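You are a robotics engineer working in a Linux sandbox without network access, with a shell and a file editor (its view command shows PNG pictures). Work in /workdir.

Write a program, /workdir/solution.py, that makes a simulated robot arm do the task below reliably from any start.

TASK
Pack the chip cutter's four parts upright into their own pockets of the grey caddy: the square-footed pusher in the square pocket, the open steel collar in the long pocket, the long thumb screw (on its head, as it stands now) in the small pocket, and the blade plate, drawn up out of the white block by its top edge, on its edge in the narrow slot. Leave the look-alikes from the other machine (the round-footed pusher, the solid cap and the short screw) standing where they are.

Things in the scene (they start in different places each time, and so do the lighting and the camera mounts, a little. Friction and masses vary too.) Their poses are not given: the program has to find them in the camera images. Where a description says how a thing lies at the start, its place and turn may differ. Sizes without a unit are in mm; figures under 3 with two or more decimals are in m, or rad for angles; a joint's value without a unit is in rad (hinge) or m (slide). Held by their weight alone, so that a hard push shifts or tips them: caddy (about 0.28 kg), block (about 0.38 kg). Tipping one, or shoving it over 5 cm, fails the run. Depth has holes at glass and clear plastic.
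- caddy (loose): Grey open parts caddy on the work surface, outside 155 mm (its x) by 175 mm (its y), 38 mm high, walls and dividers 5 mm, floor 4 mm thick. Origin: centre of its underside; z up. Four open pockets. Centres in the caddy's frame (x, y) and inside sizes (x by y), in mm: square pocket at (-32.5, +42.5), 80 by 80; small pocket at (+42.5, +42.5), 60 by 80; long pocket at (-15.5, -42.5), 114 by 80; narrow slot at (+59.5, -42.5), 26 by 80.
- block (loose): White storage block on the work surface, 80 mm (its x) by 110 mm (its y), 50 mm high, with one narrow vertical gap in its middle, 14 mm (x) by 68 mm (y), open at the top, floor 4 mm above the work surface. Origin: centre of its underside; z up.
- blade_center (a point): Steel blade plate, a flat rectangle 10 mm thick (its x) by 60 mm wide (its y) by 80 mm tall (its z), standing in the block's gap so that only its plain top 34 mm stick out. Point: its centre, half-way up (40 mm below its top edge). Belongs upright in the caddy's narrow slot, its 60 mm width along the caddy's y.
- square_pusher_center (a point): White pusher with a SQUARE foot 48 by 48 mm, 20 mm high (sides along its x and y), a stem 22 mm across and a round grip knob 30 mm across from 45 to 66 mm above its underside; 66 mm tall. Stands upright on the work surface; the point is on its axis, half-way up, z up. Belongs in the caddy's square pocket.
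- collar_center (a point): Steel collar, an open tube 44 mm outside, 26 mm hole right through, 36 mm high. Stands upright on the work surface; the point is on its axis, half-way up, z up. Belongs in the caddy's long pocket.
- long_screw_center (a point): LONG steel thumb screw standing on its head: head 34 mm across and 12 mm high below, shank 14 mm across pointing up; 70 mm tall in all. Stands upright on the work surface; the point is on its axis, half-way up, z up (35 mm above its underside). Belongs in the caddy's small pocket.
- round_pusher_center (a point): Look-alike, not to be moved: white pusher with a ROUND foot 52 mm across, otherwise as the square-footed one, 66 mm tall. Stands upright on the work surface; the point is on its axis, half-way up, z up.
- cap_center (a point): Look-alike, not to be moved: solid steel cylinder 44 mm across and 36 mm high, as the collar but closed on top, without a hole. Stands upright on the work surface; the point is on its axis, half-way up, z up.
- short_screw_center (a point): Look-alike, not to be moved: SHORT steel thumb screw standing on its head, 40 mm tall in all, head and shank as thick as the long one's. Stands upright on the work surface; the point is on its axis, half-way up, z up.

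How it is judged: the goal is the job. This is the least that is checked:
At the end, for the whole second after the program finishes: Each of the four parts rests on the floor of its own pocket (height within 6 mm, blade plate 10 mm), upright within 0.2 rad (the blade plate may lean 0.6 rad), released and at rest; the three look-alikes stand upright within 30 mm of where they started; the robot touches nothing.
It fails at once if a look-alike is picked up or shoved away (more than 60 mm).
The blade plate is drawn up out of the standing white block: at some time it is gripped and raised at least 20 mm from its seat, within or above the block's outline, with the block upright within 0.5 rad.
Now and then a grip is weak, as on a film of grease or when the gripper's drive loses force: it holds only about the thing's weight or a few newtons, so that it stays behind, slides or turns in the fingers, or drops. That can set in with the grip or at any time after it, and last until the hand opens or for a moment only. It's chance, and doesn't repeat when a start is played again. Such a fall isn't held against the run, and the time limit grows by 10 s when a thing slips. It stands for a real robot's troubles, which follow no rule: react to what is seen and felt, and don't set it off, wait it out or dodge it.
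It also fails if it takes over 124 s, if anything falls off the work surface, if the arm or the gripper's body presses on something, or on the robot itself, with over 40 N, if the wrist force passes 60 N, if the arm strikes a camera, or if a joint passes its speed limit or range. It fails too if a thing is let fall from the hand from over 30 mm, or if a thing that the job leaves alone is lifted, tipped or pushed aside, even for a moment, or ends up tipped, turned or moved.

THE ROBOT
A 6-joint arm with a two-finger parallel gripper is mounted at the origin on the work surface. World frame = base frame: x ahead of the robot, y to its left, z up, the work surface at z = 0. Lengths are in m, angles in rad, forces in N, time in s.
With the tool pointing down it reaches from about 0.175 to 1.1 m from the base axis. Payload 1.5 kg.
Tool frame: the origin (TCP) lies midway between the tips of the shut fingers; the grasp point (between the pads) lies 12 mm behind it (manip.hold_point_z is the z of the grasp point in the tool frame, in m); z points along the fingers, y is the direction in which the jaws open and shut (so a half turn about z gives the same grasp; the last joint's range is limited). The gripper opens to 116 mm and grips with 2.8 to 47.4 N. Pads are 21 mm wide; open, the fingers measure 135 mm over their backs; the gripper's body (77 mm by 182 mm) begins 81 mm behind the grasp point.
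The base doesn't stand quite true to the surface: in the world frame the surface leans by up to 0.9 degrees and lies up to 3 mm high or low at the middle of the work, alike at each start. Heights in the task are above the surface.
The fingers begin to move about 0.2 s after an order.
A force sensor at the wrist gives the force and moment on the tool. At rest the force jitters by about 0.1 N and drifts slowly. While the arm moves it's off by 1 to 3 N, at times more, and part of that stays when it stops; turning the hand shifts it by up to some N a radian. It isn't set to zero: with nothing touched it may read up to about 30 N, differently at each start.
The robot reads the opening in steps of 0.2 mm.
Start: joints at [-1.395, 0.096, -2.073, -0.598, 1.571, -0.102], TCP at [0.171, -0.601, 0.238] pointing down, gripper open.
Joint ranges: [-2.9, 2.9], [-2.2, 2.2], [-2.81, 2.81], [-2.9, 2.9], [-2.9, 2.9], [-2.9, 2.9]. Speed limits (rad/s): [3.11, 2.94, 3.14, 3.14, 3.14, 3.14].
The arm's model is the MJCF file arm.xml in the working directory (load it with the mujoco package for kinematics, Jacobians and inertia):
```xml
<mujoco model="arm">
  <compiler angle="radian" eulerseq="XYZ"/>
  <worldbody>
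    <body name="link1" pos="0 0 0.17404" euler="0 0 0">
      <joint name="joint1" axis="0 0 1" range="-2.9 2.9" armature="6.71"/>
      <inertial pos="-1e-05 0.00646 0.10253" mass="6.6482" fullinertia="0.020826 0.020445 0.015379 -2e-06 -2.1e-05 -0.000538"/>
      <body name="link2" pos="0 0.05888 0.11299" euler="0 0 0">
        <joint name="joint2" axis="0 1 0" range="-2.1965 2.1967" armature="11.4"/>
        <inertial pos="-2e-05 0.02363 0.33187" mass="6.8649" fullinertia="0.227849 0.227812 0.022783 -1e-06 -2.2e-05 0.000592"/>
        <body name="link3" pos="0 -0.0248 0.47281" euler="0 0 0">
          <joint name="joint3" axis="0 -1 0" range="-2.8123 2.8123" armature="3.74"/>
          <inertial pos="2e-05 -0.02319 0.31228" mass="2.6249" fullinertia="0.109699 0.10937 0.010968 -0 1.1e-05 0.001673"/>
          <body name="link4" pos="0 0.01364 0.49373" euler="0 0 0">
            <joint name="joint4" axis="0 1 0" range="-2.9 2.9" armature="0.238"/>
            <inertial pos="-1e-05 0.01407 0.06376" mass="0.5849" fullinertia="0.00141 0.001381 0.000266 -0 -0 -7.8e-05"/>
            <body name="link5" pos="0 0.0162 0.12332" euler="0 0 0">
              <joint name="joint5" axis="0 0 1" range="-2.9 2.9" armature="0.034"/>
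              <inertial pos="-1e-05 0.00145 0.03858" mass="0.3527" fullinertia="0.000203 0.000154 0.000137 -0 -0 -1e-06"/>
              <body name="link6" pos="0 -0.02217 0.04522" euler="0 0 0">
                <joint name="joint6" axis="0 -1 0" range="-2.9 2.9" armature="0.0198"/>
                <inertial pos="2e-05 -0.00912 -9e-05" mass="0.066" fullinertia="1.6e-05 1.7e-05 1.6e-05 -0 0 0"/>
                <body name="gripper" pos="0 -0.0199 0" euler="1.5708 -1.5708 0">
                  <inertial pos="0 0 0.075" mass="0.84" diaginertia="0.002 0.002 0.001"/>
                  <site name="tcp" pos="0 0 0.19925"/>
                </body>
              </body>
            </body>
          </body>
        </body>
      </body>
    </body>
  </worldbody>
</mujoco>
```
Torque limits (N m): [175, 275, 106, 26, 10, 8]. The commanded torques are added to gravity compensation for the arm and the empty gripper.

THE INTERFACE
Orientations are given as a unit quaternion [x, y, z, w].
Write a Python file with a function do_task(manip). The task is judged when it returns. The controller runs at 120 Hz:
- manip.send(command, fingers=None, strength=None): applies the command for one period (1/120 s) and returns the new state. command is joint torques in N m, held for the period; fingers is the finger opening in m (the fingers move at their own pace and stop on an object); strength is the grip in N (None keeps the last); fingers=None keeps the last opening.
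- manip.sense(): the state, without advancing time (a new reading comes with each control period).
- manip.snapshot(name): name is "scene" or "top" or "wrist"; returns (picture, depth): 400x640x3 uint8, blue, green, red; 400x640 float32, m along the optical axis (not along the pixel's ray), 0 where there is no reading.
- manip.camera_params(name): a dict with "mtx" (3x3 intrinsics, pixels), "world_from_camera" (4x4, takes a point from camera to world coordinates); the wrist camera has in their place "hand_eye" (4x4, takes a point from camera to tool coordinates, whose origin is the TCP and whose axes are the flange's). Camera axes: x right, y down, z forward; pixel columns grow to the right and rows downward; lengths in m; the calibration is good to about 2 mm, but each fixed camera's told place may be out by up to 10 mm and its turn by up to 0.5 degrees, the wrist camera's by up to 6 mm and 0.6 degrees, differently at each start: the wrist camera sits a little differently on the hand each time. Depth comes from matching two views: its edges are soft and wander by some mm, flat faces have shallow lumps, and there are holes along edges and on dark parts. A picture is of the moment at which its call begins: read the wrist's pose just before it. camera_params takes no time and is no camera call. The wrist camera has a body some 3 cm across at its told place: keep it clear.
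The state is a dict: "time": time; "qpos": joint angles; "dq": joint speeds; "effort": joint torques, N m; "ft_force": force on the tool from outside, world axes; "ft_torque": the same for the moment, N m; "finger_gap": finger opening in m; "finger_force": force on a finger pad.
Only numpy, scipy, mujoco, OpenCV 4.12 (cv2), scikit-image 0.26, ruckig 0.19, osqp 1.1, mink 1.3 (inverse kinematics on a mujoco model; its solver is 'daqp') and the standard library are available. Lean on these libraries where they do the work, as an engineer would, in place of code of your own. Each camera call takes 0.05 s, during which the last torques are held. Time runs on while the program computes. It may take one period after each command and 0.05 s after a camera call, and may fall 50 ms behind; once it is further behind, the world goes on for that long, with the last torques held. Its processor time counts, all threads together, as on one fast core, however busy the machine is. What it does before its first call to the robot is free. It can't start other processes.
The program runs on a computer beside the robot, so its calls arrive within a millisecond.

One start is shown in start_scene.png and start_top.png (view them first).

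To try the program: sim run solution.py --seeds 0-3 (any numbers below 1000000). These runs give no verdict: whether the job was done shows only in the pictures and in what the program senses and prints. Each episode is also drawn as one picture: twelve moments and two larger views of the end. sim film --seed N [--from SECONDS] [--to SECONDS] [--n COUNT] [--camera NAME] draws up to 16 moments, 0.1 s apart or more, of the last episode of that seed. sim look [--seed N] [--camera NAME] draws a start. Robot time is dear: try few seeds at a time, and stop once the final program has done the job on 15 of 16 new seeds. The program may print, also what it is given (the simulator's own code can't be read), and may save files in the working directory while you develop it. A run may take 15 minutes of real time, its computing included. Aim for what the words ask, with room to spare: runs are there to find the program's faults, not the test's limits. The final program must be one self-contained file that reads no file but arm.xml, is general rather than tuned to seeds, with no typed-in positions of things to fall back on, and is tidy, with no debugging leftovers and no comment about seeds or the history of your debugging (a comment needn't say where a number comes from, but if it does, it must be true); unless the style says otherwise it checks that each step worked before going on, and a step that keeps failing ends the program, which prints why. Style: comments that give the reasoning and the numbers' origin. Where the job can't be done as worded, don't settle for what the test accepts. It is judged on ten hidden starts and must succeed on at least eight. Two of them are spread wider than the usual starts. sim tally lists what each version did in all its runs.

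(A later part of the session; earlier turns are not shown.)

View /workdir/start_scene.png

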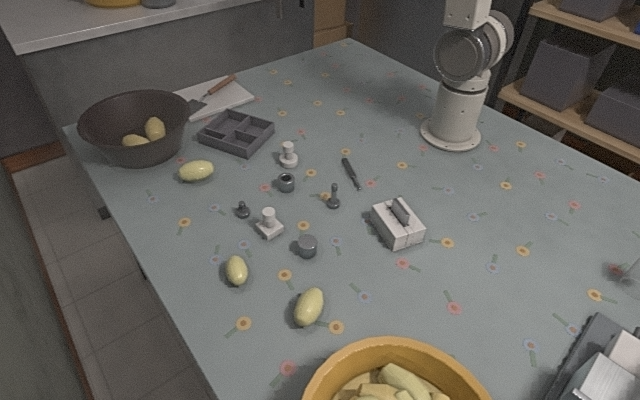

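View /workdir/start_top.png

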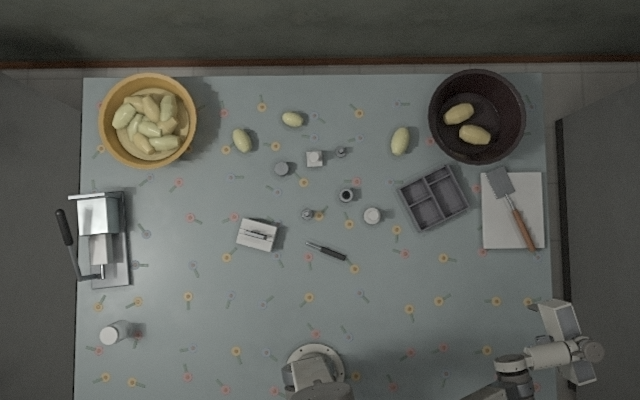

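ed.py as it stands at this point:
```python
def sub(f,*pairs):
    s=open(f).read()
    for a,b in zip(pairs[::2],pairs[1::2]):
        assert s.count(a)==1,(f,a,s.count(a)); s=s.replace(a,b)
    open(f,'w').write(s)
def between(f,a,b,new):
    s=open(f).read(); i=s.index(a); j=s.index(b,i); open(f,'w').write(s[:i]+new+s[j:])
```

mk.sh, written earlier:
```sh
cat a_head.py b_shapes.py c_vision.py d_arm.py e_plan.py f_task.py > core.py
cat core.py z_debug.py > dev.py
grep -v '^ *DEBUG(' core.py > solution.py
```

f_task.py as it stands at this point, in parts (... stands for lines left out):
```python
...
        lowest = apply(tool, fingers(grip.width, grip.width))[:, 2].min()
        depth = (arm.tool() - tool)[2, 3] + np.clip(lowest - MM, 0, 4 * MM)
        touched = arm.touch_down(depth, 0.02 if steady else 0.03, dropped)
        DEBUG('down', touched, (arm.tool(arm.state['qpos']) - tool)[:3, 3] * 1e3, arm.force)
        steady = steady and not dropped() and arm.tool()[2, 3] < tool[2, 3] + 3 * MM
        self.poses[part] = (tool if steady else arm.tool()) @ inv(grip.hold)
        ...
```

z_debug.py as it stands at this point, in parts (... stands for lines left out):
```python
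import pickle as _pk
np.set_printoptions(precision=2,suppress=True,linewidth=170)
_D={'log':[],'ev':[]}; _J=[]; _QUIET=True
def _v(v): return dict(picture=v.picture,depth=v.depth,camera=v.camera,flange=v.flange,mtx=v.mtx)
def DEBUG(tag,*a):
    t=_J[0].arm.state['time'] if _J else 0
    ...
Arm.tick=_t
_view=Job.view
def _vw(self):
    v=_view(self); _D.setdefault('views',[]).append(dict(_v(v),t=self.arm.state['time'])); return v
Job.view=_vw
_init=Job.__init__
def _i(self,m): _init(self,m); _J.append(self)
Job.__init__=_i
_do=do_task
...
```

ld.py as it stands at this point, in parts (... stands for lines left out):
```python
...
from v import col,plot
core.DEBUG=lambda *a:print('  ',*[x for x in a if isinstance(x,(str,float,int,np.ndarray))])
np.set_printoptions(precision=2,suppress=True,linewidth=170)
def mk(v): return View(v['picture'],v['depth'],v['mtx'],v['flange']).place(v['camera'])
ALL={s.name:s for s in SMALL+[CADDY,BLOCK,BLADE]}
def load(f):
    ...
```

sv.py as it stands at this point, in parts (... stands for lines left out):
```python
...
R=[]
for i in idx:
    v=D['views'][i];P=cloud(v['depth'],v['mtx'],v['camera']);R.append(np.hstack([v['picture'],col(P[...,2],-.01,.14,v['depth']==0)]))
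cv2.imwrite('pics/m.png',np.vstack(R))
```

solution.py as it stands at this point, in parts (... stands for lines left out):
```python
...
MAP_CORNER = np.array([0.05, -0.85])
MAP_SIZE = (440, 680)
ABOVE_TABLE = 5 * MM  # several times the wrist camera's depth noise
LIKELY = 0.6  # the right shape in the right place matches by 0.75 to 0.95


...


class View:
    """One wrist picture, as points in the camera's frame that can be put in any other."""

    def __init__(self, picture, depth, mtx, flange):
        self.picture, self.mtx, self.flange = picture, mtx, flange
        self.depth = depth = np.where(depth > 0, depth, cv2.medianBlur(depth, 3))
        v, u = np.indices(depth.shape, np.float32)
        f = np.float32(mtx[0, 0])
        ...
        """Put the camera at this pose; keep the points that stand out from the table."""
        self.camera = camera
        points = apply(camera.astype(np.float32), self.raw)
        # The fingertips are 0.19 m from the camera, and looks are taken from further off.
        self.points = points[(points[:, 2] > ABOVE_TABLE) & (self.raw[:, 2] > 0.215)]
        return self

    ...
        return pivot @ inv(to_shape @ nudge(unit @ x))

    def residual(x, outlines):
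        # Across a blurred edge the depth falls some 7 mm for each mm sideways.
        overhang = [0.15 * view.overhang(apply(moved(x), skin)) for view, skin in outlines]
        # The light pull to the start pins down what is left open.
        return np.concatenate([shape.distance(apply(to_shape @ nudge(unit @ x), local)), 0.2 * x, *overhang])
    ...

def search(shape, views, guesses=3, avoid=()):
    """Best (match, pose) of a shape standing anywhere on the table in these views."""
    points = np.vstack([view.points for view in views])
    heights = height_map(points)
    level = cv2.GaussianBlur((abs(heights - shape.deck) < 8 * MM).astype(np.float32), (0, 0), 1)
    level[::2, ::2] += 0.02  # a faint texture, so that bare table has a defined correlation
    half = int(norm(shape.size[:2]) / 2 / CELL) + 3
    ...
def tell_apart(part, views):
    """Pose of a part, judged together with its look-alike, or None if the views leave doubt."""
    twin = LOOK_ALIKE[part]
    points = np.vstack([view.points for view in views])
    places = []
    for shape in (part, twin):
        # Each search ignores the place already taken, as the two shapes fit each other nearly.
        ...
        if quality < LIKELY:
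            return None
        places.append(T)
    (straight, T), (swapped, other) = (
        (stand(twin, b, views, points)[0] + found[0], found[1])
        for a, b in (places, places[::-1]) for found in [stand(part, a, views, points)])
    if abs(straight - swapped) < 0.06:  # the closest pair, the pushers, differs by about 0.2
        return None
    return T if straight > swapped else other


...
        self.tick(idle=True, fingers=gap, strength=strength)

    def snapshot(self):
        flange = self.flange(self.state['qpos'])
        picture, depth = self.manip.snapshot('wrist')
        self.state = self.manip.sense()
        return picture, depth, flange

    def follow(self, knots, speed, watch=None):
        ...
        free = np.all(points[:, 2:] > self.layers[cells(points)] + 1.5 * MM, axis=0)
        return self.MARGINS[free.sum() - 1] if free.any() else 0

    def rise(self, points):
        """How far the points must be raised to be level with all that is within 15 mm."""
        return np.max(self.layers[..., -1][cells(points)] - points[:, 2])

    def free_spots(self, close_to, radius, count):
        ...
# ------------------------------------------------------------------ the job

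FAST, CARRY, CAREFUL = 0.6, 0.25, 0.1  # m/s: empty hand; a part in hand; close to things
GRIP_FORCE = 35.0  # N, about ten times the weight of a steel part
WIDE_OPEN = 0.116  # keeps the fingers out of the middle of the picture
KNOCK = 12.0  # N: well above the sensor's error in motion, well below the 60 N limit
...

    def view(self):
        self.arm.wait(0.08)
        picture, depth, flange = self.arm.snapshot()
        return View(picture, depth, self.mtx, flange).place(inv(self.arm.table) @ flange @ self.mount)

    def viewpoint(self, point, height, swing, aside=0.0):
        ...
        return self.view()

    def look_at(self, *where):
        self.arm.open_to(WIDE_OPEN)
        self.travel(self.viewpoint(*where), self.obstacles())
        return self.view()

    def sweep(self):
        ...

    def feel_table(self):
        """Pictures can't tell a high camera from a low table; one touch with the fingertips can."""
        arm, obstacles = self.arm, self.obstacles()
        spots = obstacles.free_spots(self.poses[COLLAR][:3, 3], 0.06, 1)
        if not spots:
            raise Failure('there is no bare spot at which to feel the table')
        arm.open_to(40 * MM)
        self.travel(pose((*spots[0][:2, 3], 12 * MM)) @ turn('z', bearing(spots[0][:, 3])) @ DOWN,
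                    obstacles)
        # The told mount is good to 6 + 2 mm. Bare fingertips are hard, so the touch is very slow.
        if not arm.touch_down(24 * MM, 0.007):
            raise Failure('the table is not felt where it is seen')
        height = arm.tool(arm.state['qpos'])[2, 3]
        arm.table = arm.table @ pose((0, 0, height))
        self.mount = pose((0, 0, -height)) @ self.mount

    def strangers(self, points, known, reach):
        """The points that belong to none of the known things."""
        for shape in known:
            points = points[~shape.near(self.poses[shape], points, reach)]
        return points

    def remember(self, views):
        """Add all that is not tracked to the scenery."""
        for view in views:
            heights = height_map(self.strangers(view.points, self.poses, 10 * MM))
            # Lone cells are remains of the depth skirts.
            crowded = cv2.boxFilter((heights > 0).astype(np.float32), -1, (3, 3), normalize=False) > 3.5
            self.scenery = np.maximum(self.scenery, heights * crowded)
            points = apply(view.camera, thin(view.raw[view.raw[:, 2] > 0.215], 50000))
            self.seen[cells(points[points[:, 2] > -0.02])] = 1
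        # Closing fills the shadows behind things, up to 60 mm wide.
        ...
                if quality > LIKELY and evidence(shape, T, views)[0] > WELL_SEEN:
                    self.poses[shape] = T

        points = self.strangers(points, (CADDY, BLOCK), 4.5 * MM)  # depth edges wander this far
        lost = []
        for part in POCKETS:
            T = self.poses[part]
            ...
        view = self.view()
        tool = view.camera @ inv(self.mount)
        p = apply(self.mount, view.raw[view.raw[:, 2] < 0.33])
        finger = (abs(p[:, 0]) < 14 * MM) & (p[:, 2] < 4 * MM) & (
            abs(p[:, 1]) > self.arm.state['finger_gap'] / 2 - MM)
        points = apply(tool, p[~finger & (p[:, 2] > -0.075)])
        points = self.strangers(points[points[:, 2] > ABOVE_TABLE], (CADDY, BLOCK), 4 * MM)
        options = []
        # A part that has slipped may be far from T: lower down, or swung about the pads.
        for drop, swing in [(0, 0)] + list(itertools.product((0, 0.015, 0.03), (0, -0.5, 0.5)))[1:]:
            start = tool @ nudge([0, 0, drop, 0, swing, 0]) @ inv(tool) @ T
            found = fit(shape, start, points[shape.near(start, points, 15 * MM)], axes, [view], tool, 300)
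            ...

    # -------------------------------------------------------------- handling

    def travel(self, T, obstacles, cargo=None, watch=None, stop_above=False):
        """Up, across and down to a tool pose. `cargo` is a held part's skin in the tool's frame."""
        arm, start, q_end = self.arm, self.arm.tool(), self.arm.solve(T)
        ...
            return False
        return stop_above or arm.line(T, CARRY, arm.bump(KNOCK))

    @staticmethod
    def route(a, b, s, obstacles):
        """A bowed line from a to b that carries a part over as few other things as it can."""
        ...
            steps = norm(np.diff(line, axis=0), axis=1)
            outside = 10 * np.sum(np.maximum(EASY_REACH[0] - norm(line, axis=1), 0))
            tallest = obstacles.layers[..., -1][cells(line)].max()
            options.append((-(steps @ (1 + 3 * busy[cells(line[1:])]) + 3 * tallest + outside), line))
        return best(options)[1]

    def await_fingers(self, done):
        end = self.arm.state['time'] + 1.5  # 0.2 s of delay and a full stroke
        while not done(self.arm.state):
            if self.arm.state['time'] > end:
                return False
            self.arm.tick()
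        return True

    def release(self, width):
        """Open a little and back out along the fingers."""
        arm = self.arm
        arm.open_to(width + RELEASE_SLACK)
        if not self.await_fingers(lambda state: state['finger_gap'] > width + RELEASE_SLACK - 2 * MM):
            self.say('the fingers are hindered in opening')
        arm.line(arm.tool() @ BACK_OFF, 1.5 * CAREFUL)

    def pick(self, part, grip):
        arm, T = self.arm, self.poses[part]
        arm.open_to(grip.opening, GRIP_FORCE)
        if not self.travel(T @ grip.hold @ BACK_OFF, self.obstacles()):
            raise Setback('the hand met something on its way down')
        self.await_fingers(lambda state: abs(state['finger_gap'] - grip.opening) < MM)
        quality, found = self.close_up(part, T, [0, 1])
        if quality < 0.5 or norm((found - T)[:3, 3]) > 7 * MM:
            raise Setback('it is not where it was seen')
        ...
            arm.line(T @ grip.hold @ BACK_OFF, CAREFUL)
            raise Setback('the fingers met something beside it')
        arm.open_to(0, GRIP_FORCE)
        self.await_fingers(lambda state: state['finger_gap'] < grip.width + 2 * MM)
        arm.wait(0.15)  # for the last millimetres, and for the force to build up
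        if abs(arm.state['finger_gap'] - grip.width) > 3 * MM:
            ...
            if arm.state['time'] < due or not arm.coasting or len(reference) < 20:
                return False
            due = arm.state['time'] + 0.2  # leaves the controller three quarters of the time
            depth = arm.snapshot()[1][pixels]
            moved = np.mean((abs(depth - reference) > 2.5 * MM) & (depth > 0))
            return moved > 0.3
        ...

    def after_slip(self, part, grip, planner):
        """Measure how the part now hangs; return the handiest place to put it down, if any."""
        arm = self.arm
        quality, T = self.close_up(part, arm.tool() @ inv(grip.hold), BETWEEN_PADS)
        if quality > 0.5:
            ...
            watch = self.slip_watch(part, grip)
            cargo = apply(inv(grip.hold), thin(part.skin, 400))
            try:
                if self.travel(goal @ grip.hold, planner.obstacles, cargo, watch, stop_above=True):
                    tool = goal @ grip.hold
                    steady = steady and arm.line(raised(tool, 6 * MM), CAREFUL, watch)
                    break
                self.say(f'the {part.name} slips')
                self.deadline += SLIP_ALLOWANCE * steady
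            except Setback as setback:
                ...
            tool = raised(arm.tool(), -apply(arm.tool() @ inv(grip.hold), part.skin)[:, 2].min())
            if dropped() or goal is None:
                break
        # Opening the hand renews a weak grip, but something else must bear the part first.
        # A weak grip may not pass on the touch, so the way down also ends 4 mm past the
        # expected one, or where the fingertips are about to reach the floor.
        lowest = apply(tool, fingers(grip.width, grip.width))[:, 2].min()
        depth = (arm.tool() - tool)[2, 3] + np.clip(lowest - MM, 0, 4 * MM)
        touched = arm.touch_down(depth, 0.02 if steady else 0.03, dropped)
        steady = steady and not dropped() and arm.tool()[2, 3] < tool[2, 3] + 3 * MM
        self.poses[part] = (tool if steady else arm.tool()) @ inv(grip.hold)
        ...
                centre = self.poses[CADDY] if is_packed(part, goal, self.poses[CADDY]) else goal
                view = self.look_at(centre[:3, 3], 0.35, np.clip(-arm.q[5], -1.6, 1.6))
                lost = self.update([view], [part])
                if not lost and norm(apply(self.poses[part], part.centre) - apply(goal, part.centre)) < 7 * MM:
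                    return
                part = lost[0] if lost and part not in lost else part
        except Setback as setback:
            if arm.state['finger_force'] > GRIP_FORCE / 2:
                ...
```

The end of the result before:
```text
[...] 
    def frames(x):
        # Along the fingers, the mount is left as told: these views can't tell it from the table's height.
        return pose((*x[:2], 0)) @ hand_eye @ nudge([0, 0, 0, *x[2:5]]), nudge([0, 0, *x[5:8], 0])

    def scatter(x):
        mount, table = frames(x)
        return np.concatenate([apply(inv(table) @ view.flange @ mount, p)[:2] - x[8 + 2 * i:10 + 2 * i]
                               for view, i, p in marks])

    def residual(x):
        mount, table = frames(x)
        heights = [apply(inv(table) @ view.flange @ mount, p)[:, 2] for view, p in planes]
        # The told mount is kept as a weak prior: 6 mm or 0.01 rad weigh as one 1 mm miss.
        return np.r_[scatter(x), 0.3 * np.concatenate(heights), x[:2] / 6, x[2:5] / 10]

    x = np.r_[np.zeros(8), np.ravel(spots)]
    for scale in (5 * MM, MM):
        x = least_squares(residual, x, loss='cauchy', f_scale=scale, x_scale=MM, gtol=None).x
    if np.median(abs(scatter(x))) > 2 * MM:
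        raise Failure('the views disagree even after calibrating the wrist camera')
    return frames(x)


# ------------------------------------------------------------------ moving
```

```bash
cd /workdir; python - <<'E'
from ed import *
between('f_task.py',"    def travel(","    @staticmethod",'''    def crossing(self, T, obstacles, gap, cargo=None):
        """Joint knots from above the tool to above pose T, high enough to clear what lies between.

        `gap` is the widest the fingers will be; `cargo` is a held part's skin in the tool's frame.
        """
        arm, start, q_end = self.arm, self.arm.tool(), self.arm.solve(T)
        if q_end is None:
            raise Setback('a pose is out of reach')
        bulk = np.vstack([fingers(0, gap), BODY, CUBE + self.mount[:3, 3]])
        s = np.linspace(0, 1, 25)[:, None]
        # The hand turns as it would in a joint move, which keeps the last joint within its range.
        guesses = arm.q + s * (q_end - arm.q)
        knots = np.array([arm.tool(q) for q in guesses])
        if cargo is not None:
            bulk = np.vstack([bulk, cargo])
            for knot, xy in zip(knots, self.route(start[:2, 3], T[:2, 3], s, obstacles)):
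                knot[:] = turn('z', bearing(xy) - bearing(knot[:, 3])) @ knot  # by the base joint alone
                knot[:2, 3] = xy
        level = max(knot[2, 3] + obstacles.rise(apply(knot, bulk)) for knot in knots) + CLEARANCE
        knots[:, 2, 3] = np.linspace(max(start[2, 3], level), max(T[2, 3], level), len(knots))
        joints = [arm.solve(knot, q) for knot, q in zip(knots, guesses)]
        if any(q is None for q in joints):
            raise Setback('the way leaves the range of the joints')
        return joints

    def travel(self, T, opening):
        """Take the empty hand up, across and down to a pose; the fingers move only while it is up."""
        arm = self.arm
        joints = self.crossing(T, self.obstacles(), max(opening, arm.state['finger_gap']))
        arm.line(arm.tool(joints[0]), FAST / 2)
        arm.open_to(opening, GRIP_FORCE)
        arm.follow(joints, FAST)
        self.await_fingers(lambda gap: abs(gap - opening) < 2 * MM)
        if not arm.line(T, CARRY, arm.bump(KNOCK)):
            raise Setback('the hand met something on its way down')

''')
sub('f_task.py',"""        self.arm.open_to(WIDE_OPEN)
        self.travel(self.viewpoint(*where), self.obstacles())
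""","""        self.travel(self.viewpoint(*where), WIDE_OPEN)
""","""        arm, obstacles = self.arm, self.obstacles()
        spots = obstacles.free_spots""","""        arm = self.arm
        spots = self.obstacles().free_spots""","""        arm.open_to(40 * MM)
        self.travel(pose((*spots[0][:2, 3], 12 * MM)) @ turn('z', bearing(spots[0][:, 3])) @ DOWN,
                    obstacles)
        # The told mount is good to 6 + 2 mm. Bare fingertips are hard, so the touch is very slow.
""","""        # The told mount is good to 6 + 2 mm. Bare fingertips are hard, so the touch is very slow.
        self.travel(raised(spots[0], 12 * MM) @ turn('z', bearing(spots[0][:, 3])) @ DOWN, 40 * MM)
""","""        self.mount = pose((0, 0, -height)) @ self.mount
""","""        self.mount = pose((0, 0, -height)) @ self.mount
        arm.line(raised(arm.tool(), 5 * MM), CAREFUL)
""","""        arm.open_to(grip.opening, GRIP_FORCE)
        if not self.travel(T @ grip.hold @ BACK_OFF, self.obstacles()):
            raise Setback('the hand met something on its way down')
        self.await_fingers(lambda state: abs(state['finger_gap'] - grip.opening) < MM)
""","""        self.travel(T @ grip.hold @ BACK_OFF, grip.opening)
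""","while not done(self.arm.state):","while not done(self.arm.state['finger_gap']):",
"""            self.arm.tick()
        return True
""","""            self.arm.tick()
        self.arm.tick(idle=True)
        return True
""",
"lambda state: state['finger_gap'] > width","lambda gap: gap > width","lambda state: state['finger_gap'] < grip.width","lambda gap: gap < grip.width",
"""                if self.travel(goal @ grip.hold, planner.obstacles, cargo, watch, stop_above=True):
                    tool = goal @ grip.hold
""","""                tool = goal @ grip.hold
                joints = self.crossing(tool, planner.obstacles, grip.width, cargo)
                if arm.line(arm.tool(joints[0]), CARRY / 2, watch) and arm.follow(joints, CARRY, watch):
""","""        # expected one, or where the fingertips are about to reach the floor.
        lowest = apply(tool, fingers(grip.width, grip.width))[:, 2].min()
        depth = (arm.tool() - tool)[2, 3] + np.clip(lowest - MM, 0, 4 * MM)
        touched = arm.touch_down(""","""        # expected one, or where the fingers are about to meet something themselves.
        spare = -planner.obstacles.rise(apply(tool, fingers(grip.width, grip.width)), layer=0)
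        depth = (arm.tool() - tool)[2, 3] + np.clip(spare - MM, 0, 4 * MM)
        arm.touch_down(""","DEBUG('down', touched,","DEBUG('down',",
"""        points = self.strangers(points, (CADDY, BLOCK), 4.5 * MM)  # depth edges wander this far
""","""        points = self.strangers(self.new_points(views), (CADDY, BLOCK), 4.5 * MM)  # edges wander this far
""","""            points = np.vstack([view.points for view in views])
            points = points[points[:, 2] > Obstacles(self.scenery).widened(5 * MM)[cells(points)] + 4 * MM]
""","""            points = self.new_points(views)
""","""    def remember(self, views):
        \"\"\"Add all that is not tracked to the scenery.\"\"\"""","""    def new_points(self, views):
        \"\"\"The points that are not scenery, so that no part is ever fitted to its look-alike.\"\"\"
        points = np.vstack([view.points for view in views])
        return points[points[:, 2] > Obstacles(self.scenery).widened(5 * MM)[cells(points)] + 4 * MM]

    def remember(self, views):
        \"\"\"Map all that is not tracked, the look-alikes included, as scenery.\"\"\"""",
"""        picture, depth, flange = self.arm.snapshot()
        return View(picture, depth,""","""        depth, flange = self.arm.snapshot()
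        return View(depth,""","arm.snapshot()[1][pixels]","arm.snapshot()[0][pixels]",
"N, about ten times the weight of a steel part","N, over ten times the weight of any part",
"view.raw[view.raw[:, 2] > 0.215]","view.raw[view.raw[:, 2] > PAST_FINGERS]",
"""        finger = (abs(p[:, 0]) < 14 * MM) & (p[:, 2] < 4 * MM) & (
            abs(p[:, 1]) > self.arm.state['finger_gap'] / 2 - MM)
""","""        # Leave out the fingers, with some mm for their soft edges, and the body behind them.
        beside = abs(p[:, 1]) > self.arm.state['finger_gap'] / 2 - MM
        finger = beside & (abs(p[:, 0]) < 14 * MM) & (p[:, 2] < 4 * MM)
""","[(0, 0)] + list(itertools.product((0, 0.015, 0.03), (0, -0.5, 0.5)))[1:]","itertools.product((0, 0.015, 0.03), (0, -0.5, 0.5))",
"""                if not lost and norm(apply(self.poses[part], part.centre) - apply(goal, part.centre)) < 7 * MM:
                    return
""","""                miss = norm(apply(self.poses[part], part.centre) - apply(goal, part.centre))
                if not lost and miss < 7 * MM:  # any more, and it may lean or have fallen
                    return
""","""            options.append((-(steps @""","""            # Cost: the length, counted fourfold near things, plus the height that it must fall from.
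            options.append((-(steps @""","""    def pick(self, part, grip):
""","""    def pick(self, part, grip):
        \"\"\"Check from close above that the part is there, then close the fingers on it.\"\"\"
""","""        # Opening the hand renews a weak grip, but something else must bear the part first.
""","""        # The hand opens only once something else bears the part.
""")
sub('e_plan.py','''    def rise(self, points):
        """How far the points must be raised to be level with all that is within 15 mm."""
        return np.max(self.layers[..., -1][cells(points)] - points[:, 2])''','''    def rise(self, points, layer=-1):
        """How far the points must be raised to be level with all that is within a margin."""
        return np.max(self.layers[..., layer][cells(points)] - points[:, 2])''')
sub('d_arm.py',"""        flange = self.flange(self.state['qpos'])
        picture, depth = self.manip.snapshot('wrist')
        self.state = self.manip.sense()
        return picture, depth, flange""","""        \"\"\"The wrist camera's depth, and the tool's pose in the base's frame as it was taken.\"\"\"
        flange = self.flange(self.state['qpos'])
        _, depth = self.manip.snapshot('wrist')
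        self.state = self.manip.sense()
        return depth, flange""")
sub('c_vision.py',"""    def __init__(self, picture, depth, mtx, flange):
        self.picture, self.mtx, self.flange = picture, mtx, flange
""","""    def __init__(self, depth, mtx, flange):
        self.mtx, self.flange = mtx, flange
""","One wrist picture,","One wrist depth picture,","        # The fingertips are 0.19 m from the camera, and looks are taken from further off.\n","","self.raw[:, 2] > 0.215","self.raw[:, 2] > PAST_FINGERS",
"LIKELY = 0.6  # the right shape in the right place matches by 0.75 to 0.95","PAST_FINGERS = 0.215  # m of depth; the fingertips are 0.19 m from the camera\nLIKELY = 0.6  # a match; the right shape in the right place mostly gives over 0.75",
"""    (straight, T), (swapped, other) = (
        (stand(twin, b, views, points)[0] + found[0], found[1])
        for a, b in (places, places[::-1]) for found in [stand(part, a, views, points)])
""","""    as_part, as_twin = ([stand(shape, T, views, points) for T in places] for shape in (part, twin))
    straight, swapped = as_part[0][0] + as_twin[1][0], as_part[1][0] + as_twin[0][0]
""","differs by about 0.2","differs by 0.13 to 0.2","return T if straight > swapped else other","return as_part[0 if straight > swapped else 1][1]",
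"        # Across a blurred edge the depth falls some 7 mm for each mm sideways.\n","        # Scaled down, as across a blurred edge the depth changes by many mm for each mm sideways.\n")
sub('z_debug.py',"picture=v.picture","picture=getattr(v,'picture',np.zeros((400,640,3),np.uint8))","v=_view(self); ","v=_view(self); v.picture=_J[1].last; ","def _i(self,m): _init(self,m); _J.append(self)","""class _M:
    def __init__(s,m): s.m=m; s.send=m.send; s.sense=m.sense; s.camera_params=m.camera_params
    def snapshot(s,n): r=s.m.snapshot(n); s.last=r[0]; return r
def _i(self,m): m=_M(m); _init(self,m); _J.extend([self,m])""")
sub('ld.py',"View(v['picture'],v['depth']","View(v['depth']")
E
sh mk.sh; awk 'length>110{print FILENAME": "FNR": "length}' solution.py; grep -n DEBUG solution.py; sim run solution.py --seeds 100-103
cat > ends.py <<'E'
import sys,glob,os,cv2,numpy as np
R=[]
for s in sys.argv[1:]:
    f=max(glob.glob(f'pics/film_*_{s}.png'),key=os.path.getmtime);im=cv2.imread(f)
    first=cv2.resize(im[:225,:300],(400,300));last=cv2.resize(im[450:675,900:],(400,300))
    w=im[675:975,100:500].copy();cv2.putText(w,s,(5,290),0,.8,(0,255,255),2)
    R.append(np.hstack([first,last,w,im[750:1050,700:1100]]))
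cv2.imwrite('pics/m.png',np.vstack(R))
E
python ends.py 100 101 102 103
```

View /workdir/pics/m.png

```text
seed 100: ran (54.23 s, 3.92 s of it while the program computed)
  peaks (forces smoothed over 0.04 s; joint_speed as a share of its limit): {'wrist_N': 20.28, 'joint_speed': 0.7}
  printed:
      15.9 s  moving the collar
      25.2 s  moving the square-footed pusher
      33.8 s  moving the long screw
      43.2 s  moving the blade plate
      52.8 s  all four parts are seen standing in their pockets
seed 101: ran (57.72 s, 3.94 s of it while the program computed)
  peaks (forces smoothed over 0.04 s; joint_speed as a share of its limit): {'wrist_N': 26.2, 'joint_speed': 0.7}
  printed:
      16.4 s  moving the collar
      21.5 s  the collar slips
      28.1 s  moving the square-footed pusher
      37.5 s  moving the long screw
      46.2 s  moving the blade plate
      56.3 s  all four parts are seen standing in their pockets
seed 102: ran (57.39 s, 3.83 s of it while the program computed)
  peaks (forces smoothed over 0.04 s; joint_speed as a share of its limit): {'wrist_N': 21.52, 'joint_speed': 0.7}
  printed:
      15.5 s  moving the collar
      24.6 s  moving the square-footed pusher
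      33.9 s  moving the long screw
      44.9 s  moving the blade plate
      56.0 s  all four parts are seen standing in their pockets
seed 103: ran (56.47 s, 3.99 s of it while the program computed)
  peaks (forces smoothed over 0.04 s; joint_speed as a share of its limit): {'wrist_N': 19.97, 'joint_speed': 0.7}
  printed:
      16.4 s  moving the collar
      25.8 s  moving the square-footed pusher
      34.0 s  moving the long screw
      43.7 s  moving the blade plate
      55.0 s  all four parts are seen standing in their pockets
seed 100 drawn, picture: /workdir/pics/film_27_100.png
seed 101 drawn, picture: /workdir/pics/film_27_101.png
seed 102 drawn, picture: /workdir/pics/film_27_102.png
seed 103 drawn, picture: /workdir/pics/film_27_103.png
4 run
```

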